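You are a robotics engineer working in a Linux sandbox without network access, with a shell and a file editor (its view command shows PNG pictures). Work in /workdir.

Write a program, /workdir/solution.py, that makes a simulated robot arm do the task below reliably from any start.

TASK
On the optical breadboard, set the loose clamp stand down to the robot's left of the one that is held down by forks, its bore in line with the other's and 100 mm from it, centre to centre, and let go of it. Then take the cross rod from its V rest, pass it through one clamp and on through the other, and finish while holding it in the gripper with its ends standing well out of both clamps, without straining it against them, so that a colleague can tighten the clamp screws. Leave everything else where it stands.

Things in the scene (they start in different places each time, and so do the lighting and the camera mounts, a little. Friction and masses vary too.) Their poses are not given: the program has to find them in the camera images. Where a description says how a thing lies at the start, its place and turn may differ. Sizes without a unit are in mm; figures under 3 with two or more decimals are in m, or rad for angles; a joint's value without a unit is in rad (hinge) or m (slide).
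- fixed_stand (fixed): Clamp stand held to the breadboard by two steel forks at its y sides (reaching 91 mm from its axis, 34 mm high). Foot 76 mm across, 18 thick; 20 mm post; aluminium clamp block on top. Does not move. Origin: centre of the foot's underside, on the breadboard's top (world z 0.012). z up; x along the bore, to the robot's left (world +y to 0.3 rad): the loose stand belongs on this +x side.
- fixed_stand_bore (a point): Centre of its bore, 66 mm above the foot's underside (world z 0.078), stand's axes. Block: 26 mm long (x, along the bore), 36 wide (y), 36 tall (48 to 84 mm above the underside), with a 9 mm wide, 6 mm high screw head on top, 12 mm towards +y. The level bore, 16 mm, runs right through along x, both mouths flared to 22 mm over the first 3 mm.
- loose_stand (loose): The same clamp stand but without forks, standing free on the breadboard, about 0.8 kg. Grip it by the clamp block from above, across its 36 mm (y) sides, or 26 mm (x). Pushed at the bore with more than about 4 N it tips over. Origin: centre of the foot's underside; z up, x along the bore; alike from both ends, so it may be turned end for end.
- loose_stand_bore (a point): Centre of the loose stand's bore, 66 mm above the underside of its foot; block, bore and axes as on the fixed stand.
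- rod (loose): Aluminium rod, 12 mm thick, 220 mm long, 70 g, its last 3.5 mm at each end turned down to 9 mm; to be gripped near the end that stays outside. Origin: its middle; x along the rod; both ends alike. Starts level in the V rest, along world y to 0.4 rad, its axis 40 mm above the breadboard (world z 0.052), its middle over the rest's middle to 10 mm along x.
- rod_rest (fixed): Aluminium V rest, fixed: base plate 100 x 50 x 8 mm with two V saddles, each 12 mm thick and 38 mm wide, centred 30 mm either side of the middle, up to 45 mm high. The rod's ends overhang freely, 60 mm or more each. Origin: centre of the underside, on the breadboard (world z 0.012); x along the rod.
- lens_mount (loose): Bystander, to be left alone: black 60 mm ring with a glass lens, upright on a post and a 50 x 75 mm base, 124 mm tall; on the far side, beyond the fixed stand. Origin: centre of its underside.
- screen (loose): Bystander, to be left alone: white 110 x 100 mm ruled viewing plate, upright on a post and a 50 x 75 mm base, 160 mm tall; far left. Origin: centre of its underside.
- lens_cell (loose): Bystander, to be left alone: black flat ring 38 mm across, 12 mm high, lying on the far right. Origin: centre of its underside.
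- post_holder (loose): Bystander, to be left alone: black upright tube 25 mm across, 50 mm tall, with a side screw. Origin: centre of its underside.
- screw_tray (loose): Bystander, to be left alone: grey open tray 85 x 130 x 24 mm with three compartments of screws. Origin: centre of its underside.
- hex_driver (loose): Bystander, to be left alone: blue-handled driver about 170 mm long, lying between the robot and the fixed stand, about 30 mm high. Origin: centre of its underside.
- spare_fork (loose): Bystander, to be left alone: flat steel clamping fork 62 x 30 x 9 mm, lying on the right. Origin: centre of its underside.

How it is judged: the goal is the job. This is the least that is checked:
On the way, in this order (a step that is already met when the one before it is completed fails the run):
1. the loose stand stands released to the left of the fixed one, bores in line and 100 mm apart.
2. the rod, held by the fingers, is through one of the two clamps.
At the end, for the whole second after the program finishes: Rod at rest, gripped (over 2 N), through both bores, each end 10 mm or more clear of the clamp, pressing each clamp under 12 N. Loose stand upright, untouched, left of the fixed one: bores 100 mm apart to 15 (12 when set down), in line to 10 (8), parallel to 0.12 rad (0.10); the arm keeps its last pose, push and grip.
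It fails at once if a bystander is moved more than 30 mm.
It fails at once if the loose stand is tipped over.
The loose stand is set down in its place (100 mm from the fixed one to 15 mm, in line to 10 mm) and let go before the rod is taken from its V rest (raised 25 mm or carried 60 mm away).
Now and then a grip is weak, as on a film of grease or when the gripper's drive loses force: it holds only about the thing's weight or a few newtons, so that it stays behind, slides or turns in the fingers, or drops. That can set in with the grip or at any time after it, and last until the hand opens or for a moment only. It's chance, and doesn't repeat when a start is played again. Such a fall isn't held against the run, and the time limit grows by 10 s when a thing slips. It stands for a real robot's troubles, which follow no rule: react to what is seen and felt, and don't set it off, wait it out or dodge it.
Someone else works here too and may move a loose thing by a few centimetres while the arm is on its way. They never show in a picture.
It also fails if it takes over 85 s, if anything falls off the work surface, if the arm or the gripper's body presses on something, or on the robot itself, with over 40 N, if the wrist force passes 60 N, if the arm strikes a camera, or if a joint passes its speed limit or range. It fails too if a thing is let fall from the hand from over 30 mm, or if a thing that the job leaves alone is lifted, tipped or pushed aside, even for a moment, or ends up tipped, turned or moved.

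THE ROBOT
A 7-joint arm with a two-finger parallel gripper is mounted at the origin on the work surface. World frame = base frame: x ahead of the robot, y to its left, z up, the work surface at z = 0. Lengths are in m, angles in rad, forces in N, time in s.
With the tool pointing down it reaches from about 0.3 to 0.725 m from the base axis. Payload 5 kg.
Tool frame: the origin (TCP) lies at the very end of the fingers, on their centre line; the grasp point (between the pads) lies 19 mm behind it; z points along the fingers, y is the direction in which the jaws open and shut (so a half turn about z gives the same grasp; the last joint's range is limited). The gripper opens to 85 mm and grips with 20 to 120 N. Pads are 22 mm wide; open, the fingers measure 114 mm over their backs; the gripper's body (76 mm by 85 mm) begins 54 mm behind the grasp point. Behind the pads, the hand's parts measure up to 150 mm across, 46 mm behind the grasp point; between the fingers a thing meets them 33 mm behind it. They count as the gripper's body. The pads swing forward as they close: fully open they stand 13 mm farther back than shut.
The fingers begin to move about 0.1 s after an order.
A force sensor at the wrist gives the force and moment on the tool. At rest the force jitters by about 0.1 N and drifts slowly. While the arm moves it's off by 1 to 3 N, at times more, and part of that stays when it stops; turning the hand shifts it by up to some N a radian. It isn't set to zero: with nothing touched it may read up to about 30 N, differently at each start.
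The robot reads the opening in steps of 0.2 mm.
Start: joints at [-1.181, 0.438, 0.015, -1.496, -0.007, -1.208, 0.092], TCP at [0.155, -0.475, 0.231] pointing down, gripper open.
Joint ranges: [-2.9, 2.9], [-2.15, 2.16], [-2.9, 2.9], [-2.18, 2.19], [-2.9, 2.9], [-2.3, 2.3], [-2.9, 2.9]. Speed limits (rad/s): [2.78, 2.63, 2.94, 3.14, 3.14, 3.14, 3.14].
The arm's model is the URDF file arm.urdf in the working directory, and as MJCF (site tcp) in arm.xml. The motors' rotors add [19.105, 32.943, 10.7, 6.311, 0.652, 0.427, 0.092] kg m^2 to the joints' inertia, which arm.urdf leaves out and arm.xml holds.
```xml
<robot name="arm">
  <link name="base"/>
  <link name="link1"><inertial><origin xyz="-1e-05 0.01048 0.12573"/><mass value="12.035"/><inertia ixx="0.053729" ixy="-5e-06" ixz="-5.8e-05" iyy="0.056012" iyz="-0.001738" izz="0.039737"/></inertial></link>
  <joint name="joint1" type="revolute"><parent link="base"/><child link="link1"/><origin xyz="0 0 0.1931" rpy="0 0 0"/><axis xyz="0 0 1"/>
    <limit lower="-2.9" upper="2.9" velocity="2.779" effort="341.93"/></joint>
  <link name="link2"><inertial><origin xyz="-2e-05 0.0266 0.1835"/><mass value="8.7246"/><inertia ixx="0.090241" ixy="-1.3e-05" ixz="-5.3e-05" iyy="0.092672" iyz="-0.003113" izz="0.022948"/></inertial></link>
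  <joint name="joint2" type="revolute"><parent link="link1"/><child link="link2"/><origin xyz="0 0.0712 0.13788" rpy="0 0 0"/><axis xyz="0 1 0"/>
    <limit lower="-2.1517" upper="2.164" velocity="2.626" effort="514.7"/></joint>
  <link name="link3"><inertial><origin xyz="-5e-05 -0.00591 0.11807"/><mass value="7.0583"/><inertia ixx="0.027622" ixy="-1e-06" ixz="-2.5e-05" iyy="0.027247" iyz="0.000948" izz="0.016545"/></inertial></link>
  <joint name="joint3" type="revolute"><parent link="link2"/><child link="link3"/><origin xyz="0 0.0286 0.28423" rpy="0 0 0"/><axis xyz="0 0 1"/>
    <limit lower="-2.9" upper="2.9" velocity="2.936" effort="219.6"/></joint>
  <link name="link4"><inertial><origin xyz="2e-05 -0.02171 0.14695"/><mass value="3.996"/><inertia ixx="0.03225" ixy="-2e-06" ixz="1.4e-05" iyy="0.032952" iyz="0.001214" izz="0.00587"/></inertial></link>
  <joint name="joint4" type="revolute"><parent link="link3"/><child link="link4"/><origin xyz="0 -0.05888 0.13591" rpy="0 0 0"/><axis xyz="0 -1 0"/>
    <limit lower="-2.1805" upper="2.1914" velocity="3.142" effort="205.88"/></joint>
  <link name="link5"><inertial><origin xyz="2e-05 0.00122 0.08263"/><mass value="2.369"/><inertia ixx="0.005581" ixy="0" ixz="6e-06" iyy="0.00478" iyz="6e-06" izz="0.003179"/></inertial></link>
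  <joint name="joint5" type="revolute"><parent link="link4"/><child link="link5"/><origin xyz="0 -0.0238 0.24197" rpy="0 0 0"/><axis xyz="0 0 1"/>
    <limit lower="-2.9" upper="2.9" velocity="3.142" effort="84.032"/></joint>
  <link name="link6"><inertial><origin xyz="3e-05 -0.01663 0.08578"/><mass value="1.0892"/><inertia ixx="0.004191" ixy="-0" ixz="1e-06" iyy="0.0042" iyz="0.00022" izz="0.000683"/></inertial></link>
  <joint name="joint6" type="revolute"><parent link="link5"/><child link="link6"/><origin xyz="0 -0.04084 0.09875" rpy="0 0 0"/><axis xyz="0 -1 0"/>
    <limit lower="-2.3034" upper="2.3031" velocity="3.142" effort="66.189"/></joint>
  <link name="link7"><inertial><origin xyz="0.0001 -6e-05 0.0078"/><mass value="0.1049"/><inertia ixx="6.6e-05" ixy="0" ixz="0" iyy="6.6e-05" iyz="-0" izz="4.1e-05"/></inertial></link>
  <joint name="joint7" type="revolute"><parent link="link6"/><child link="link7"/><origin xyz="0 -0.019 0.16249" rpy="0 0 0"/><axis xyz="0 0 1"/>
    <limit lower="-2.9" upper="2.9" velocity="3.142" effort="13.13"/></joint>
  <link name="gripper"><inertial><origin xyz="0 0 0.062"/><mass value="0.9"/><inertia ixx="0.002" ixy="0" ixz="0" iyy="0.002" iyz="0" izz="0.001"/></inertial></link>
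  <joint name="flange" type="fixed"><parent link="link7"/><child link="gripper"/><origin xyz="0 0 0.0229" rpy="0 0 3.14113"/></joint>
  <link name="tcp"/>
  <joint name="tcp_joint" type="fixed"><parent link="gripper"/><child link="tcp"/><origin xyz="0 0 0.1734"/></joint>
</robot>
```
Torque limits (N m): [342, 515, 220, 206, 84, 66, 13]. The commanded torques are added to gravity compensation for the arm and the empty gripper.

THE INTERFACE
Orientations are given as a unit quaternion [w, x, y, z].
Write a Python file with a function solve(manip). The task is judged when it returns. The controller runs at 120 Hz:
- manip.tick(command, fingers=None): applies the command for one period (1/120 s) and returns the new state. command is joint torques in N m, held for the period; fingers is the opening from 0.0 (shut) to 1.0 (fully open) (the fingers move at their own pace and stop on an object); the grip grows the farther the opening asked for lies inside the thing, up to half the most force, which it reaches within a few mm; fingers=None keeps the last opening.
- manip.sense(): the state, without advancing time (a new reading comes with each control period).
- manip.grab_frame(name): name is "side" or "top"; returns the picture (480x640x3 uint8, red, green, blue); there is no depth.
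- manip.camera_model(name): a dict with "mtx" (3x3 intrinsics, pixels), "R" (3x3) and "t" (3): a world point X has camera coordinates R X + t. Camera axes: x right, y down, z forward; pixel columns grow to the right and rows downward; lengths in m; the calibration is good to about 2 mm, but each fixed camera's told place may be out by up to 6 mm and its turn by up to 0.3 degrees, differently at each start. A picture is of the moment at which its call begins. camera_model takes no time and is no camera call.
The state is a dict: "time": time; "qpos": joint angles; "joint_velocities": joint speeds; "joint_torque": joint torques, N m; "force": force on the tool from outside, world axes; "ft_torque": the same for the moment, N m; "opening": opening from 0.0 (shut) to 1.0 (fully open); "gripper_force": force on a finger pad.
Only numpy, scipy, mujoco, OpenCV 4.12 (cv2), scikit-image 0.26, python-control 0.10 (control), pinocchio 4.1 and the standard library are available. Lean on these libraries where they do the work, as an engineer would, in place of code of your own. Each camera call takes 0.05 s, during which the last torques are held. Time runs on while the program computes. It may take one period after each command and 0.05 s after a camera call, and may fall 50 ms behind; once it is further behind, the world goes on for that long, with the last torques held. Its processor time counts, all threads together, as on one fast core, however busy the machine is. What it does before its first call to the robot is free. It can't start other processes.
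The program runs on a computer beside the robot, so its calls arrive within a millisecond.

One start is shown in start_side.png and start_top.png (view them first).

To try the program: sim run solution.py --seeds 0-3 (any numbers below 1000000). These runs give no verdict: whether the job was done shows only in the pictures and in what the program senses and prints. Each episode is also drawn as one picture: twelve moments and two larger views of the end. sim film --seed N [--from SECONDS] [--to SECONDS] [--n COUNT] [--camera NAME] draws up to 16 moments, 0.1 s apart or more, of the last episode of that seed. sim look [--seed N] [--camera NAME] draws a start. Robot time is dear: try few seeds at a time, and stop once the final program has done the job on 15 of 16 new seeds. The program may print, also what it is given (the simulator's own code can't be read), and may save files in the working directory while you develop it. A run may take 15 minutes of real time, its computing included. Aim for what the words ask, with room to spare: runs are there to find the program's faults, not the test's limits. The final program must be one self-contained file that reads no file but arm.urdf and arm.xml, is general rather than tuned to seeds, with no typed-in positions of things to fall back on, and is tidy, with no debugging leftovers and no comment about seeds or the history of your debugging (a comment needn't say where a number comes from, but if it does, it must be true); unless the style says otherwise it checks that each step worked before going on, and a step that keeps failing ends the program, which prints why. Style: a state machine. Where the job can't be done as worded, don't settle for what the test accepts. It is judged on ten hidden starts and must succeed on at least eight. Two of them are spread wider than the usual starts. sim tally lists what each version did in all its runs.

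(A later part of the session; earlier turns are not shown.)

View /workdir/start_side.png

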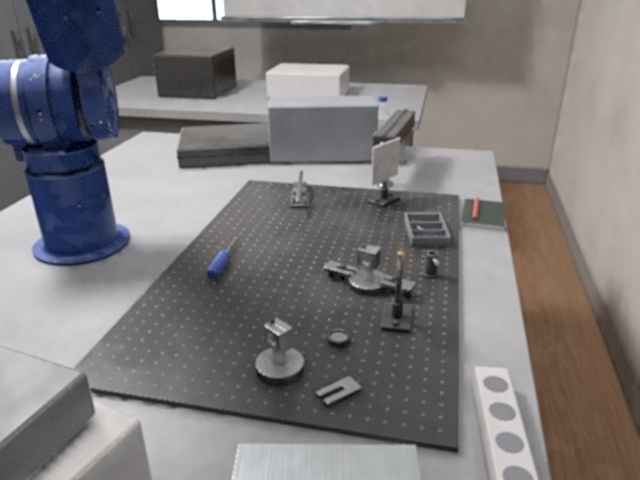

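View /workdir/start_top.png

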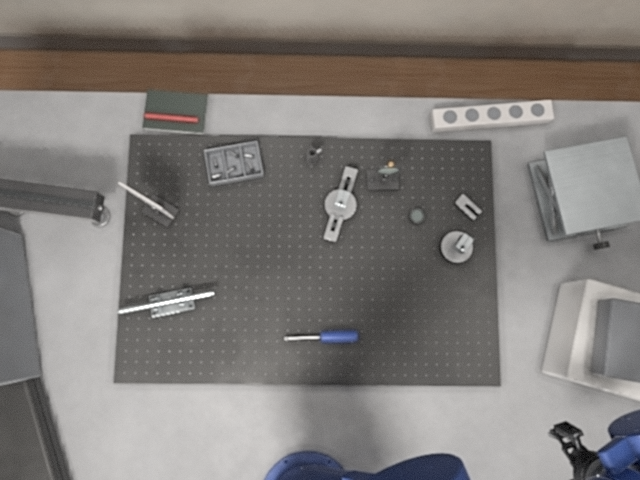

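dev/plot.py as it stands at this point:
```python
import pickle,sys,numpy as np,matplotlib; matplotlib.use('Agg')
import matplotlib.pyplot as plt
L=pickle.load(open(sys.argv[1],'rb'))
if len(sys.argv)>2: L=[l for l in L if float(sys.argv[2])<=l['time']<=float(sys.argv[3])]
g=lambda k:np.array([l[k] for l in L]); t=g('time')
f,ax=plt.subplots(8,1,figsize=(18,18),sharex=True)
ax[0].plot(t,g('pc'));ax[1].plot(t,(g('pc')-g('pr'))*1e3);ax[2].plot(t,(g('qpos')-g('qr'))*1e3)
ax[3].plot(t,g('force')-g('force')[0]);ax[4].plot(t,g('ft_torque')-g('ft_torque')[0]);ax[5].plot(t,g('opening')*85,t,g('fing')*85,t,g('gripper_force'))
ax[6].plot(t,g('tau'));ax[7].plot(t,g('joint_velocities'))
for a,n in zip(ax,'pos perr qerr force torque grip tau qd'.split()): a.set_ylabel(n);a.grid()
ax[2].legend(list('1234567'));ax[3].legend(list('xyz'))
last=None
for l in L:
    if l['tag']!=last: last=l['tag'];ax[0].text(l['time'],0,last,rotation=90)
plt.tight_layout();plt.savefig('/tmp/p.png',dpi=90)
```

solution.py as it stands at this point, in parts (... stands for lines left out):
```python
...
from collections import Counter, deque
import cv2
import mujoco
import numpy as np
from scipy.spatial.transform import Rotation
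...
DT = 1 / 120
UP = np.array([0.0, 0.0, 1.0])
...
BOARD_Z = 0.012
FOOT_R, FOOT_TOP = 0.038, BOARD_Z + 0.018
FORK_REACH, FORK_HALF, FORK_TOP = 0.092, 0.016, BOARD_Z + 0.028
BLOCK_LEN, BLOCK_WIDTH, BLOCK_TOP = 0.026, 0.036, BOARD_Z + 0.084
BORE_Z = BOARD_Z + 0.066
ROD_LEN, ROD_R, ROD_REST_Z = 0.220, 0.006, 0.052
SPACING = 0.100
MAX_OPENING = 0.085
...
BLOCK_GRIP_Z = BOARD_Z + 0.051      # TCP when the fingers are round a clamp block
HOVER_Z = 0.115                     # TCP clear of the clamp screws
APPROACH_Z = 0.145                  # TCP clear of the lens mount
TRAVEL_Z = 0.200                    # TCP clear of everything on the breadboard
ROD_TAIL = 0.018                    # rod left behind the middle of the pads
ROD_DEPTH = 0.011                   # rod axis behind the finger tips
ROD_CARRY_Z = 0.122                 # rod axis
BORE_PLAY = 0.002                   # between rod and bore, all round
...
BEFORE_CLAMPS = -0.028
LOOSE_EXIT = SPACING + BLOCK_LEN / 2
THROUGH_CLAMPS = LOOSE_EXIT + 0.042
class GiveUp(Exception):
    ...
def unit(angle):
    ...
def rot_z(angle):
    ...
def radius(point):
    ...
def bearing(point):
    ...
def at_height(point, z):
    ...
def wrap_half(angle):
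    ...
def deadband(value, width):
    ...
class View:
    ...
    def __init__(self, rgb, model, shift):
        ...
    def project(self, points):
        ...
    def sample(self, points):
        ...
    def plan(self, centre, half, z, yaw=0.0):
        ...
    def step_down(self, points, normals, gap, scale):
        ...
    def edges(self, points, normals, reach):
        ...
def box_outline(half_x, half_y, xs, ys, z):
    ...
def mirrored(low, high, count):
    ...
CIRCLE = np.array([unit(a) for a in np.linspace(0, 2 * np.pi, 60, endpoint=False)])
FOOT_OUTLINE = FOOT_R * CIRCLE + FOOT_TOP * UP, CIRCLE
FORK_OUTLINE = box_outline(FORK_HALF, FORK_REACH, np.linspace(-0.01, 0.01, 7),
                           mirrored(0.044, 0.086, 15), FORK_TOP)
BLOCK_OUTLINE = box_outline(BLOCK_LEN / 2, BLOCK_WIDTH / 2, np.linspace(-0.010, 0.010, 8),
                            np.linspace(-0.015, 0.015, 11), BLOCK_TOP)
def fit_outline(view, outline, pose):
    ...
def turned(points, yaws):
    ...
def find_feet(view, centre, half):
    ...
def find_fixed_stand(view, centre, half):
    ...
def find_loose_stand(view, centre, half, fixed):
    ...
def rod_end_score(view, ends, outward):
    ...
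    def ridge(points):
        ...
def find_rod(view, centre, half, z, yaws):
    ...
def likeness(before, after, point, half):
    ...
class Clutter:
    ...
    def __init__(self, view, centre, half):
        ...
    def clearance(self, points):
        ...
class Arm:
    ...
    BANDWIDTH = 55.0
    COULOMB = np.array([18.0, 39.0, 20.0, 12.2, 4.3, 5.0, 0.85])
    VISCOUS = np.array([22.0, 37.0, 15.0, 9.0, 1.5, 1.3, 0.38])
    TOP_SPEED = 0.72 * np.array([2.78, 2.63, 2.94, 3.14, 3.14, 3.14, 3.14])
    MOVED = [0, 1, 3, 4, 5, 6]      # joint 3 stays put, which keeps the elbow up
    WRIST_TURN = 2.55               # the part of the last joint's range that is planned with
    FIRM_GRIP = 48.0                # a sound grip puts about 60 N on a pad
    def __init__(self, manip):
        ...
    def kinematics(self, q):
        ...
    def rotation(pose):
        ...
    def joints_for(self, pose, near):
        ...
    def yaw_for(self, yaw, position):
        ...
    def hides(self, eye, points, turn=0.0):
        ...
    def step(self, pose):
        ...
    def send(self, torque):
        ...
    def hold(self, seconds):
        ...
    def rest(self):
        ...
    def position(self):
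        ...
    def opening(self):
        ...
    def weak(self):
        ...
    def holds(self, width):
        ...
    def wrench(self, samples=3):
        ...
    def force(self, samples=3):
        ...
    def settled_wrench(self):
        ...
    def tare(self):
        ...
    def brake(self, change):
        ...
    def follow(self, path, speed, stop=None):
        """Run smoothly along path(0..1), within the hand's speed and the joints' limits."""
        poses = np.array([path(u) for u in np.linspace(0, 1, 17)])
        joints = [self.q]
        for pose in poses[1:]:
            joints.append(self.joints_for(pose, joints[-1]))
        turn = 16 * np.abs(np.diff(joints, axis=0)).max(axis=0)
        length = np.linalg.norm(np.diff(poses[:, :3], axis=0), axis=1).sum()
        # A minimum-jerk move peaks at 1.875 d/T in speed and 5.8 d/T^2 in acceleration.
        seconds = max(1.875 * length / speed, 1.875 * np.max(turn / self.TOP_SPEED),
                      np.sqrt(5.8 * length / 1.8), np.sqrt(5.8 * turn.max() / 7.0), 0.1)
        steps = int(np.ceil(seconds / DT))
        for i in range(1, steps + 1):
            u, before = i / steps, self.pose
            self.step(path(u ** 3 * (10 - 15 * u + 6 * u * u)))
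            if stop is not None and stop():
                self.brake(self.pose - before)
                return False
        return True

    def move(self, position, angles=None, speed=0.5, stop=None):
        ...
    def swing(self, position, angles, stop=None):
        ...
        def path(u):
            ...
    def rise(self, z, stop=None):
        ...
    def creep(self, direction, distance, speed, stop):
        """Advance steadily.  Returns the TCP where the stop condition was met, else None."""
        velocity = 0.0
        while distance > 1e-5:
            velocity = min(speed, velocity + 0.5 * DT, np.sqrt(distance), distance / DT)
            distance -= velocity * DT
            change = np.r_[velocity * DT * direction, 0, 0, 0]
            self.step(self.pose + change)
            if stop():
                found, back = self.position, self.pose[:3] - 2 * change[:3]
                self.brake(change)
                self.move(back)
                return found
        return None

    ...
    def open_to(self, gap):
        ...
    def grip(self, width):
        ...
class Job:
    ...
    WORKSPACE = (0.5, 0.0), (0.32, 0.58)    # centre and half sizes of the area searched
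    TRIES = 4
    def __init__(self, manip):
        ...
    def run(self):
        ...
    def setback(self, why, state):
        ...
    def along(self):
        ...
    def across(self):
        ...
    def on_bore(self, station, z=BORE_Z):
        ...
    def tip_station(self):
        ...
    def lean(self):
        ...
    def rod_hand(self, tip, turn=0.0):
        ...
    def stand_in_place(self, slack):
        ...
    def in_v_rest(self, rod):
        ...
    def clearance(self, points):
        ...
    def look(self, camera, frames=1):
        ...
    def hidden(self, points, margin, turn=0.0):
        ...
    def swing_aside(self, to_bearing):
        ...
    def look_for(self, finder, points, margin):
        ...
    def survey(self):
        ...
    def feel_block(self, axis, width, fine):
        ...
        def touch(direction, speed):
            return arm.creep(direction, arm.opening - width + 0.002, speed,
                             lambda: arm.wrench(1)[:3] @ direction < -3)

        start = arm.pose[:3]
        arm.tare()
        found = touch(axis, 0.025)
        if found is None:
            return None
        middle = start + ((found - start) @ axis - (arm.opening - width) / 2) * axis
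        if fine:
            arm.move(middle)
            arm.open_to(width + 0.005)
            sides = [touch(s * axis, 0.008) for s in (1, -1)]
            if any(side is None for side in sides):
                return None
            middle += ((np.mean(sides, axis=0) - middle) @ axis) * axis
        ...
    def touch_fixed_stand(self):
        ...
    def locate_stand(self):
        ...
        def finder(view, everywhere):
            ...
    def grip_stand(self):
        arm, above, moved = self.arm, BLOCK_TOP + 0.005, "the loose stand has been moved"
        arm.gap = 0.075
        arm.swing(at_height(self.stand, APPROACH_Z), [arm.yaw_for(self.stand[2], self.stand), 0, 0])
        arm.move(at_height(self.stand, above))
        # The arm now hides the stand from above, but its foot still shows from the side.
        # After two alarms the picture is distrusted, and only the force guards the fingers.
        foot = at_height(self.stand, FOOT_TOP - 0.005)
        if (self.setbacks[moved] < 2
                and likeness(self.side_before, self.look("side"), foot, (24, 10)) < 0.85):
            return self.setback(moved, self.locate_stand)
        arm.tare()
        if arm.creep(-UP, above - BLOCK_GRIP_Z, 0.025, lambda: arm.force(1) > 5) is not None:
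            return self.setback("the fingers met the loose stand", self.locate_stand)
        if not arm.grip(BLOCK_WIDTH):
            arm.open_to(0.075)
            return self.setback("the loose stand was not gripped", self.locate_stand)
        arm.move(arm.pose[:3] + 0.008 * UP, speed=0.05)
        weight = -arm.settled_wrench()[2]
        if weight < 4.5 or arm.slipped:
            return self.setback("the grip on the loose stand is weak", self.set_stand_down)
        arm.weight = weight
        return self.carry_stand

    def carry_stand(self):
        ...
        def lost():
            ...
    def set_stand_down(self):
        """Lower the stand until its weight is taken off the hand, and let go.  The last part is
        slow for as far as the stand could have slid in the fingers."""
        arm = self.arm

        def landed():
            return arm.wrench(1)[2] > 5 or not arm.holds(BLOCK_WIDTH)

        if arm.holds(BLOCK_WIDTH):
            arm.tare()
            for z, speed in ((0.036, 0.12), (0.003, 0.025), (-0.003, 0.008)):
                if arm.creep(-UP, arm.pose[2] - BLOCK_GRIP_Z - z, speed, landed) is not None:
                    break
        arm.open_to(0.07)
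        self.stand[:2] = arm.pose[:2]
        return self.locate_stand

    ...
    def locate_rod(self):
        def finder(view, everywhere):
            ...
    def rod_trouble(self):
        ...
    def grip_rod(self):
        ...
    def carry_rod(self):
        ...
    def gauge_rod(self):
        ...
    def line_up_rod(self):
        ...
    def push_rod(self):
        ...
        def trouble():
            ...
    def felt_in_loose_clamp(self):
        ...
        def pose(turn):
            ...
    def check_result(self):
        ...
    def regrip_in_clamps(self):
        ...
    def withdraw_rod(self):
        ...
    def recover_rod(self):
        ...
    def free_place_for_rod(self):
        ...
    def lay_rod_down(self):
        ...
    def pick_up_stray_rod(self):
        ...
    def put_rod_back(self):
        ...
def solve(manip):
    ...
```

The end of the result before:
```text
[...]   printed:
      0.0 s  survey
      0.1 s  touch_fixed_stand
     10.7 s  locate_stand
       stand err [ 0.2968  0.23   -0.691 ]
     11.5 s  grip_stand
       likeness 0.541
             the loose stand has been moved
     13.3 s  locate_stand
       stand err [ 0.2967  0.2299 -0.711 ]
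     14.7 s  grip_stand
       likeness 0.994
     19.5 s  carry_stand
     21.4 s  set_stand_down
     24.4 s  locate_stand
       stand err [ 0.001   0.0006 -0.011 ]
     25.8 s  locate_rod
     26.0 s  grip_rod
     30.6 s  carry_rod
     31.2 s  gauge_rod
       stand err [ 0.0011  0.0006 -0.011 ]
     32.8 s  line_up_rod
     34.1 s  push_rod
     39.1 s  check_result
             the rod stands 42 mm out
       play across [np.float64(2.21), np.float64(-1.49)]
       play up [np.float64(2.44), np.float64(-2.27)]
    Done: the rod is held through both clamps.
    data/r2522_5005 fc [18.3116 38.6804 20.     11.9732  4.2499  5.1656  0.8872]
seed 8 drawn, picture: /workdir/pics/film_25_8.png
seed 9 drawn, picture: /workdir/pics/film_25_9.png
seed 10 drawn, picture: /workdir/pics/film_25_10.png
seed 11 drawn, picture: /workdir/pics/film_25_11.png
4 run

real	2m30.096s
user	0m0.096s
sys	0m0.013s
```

```bash
cd /workdir; python dev/plot.py data/r4165_4854.pkl 37.5 42; cp /tmp/p.png /tmp/a.png;  python dev/plot.py data/r1531_4812.pkl 29.5 42
```

View /tmp/a.png

View /tmp/p.png

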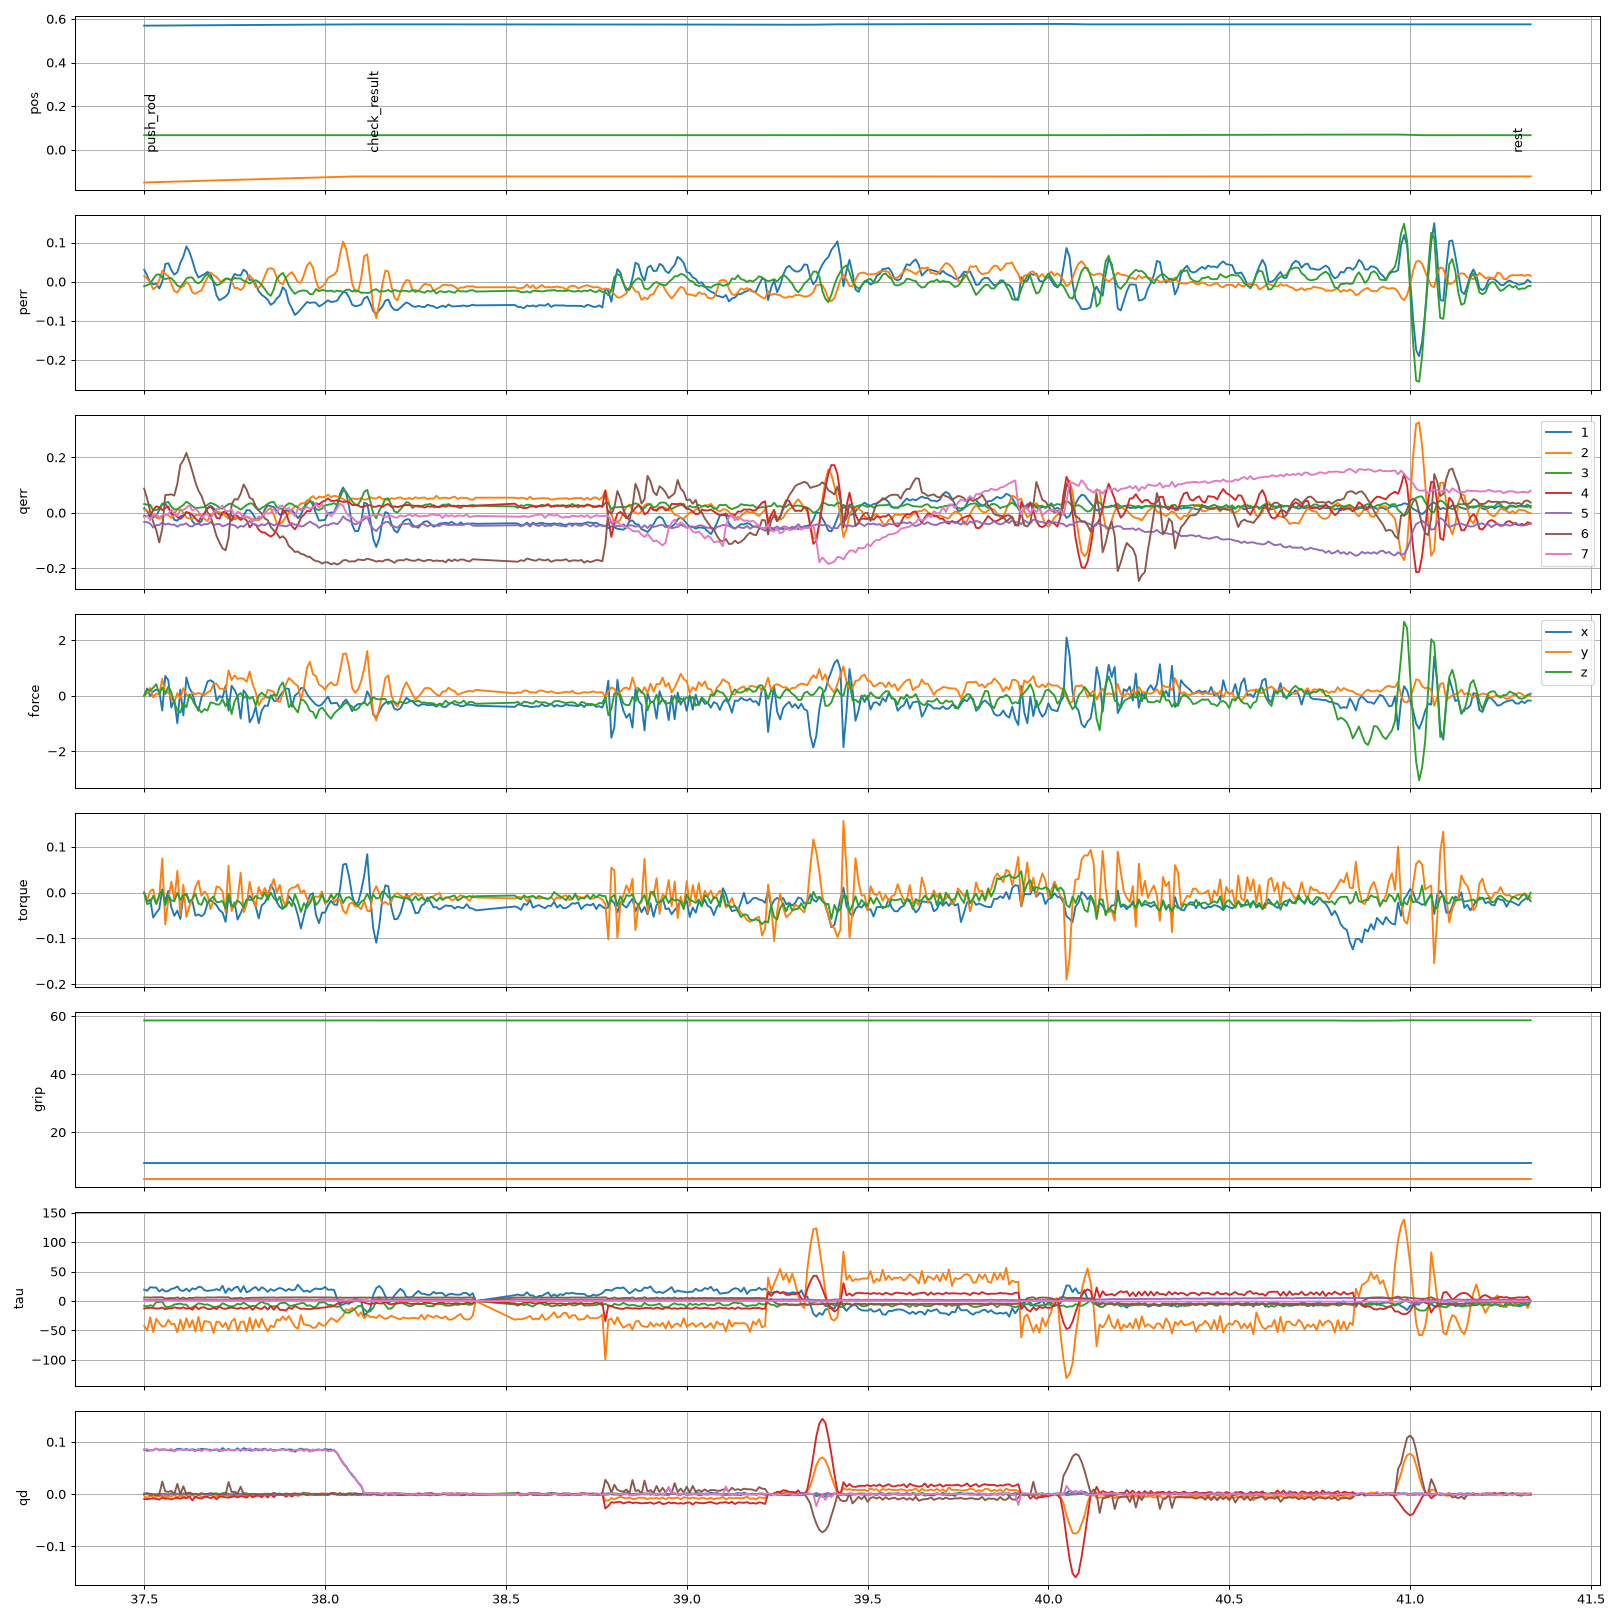

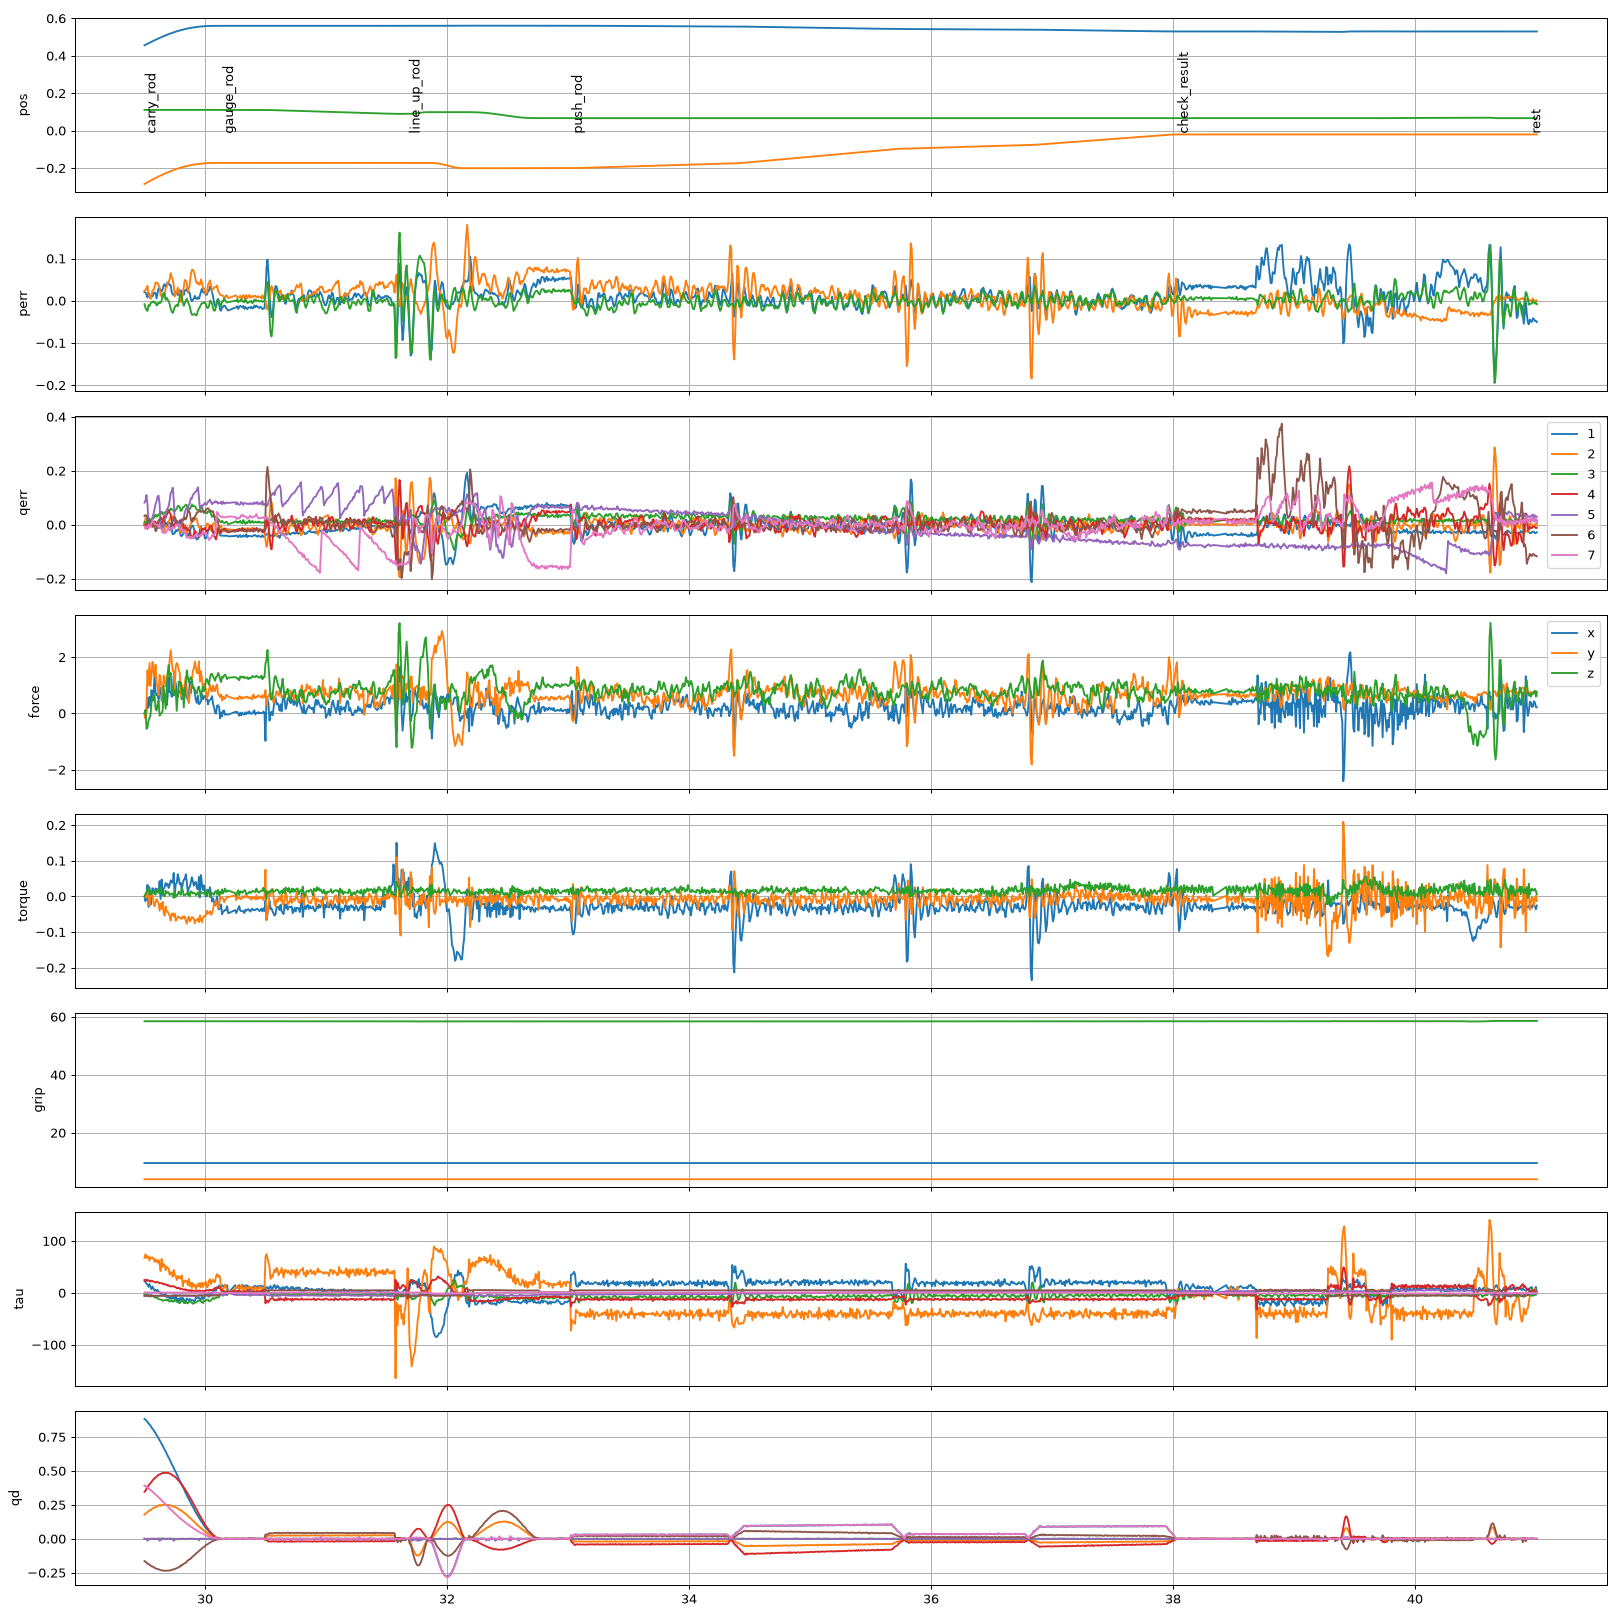

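```bash
cd /workdir; python - <<'E'
s=open('solution.py').read()
def rep(a,b):
    global s
    assert s.count(a)==1,a
    s=s.replace(a,b)
rep('''        velocity = 0.0
        while distance > 1e-5:
            velocity = min(speed, velocity + 0.5 * DT, np.sqrt(distance), distance / DT)
''','''        velocity, ramp = 0.0, 0.3 * DT
        while distance > 1e-5:
            stoppable = np.sqrt(ramp ** 2 / 4 + 2 * ramp * distance / DT) - ramp / 2
            velocity = min(speed, velocity + ramp, stoppable)
''')
rep("np.sqrt(5.8 * turn.max() / 7.0), 0.1)","np.sqrt(5.8 * turn.max() / 7.0), 0.15)")
rep('''            return arm.creep(direction, arm.opening - width + 0.002, speed,
                             lambda: arm.wrench(1)[:3] @ direction < -3)
''','''            return arm.creep(direction, arm.opening - width + 0.002, speed,
                             lambda: arm.state["gripper_force"] > 1 or arm.force(1) > 7)
''')
rep('''            if any(side is None for side in sides):
                return None
''','''            if (any(side is None for side in sides)
                    or abs((sides[0] - sides[1]) @ axis - (arm.opening - width)) > 0.001):
                return None
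''')
rep('''                if arm.creep(-UP, arm.pose[2] - BLOCK_GRIP_Z - z, speed, landed) is not None:
                    break
''','''                arm.creep(-UP, arm.pose[2] - BLOCK_GRIP_Z - z, speed, landed)
''')
rep('''slow for as far as the stand could have slid in the fingers."""''','''slow for as far as the stand could have slid in the fingers, and a contact felt at one
        speed is confirmed at the next."""''')
rep('"the loose stand has been moved"','"the loose stand seems to have moved"')
open('solution.py','w').write(s)
import pickle
L=pickle.load(open('data/r4165_4854.pkl','rb'))
k=[i for i,l in enumerate(L) if l['tag']=='grip_rod' and l['gripper_force']>0][0]
for i in range(k-2,k+30): print(round(L[i-12]['fing']*85,2),round(L[i]['opening']*85,2),round(L[i]['gripper_force'],2))
E
```

```text
12.25 12.58 0.0
12.0 12.27 0.0
11.75 12.11 0.0
11.5 11.79 1.07
11.25 11.64 4.9
11.0 11.48 9.01
10.75 11.32 13.14
10.5 11.01 17.31
10.25 10.85 21.51
10.0 10.69 25.76
9.75 10.54 30.05
9.5 10.38 34.39
9.25 10.22 38.77
9.0 10.06 43.18
8.75 9.91 47.63
8.5 9.75 52.1
8.25 9.59 56.59
8.0 9.59 59.03
7.75 9.59 58.61
7.5 9.59 58.58
7.25 9.59 58.57
7.0 9.59 58.57
6.75 9.59 58.57
6.5 9.59 58.57
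6.25 9.59 58.57
6.0 9.59 58.57
5.75 9.59 58.57
5.5 9.59 58.57
5.25 9.59 58.57
5.0 9.59 58.57
4.75 9.59 58.57
4.5 9.59 58.57
```

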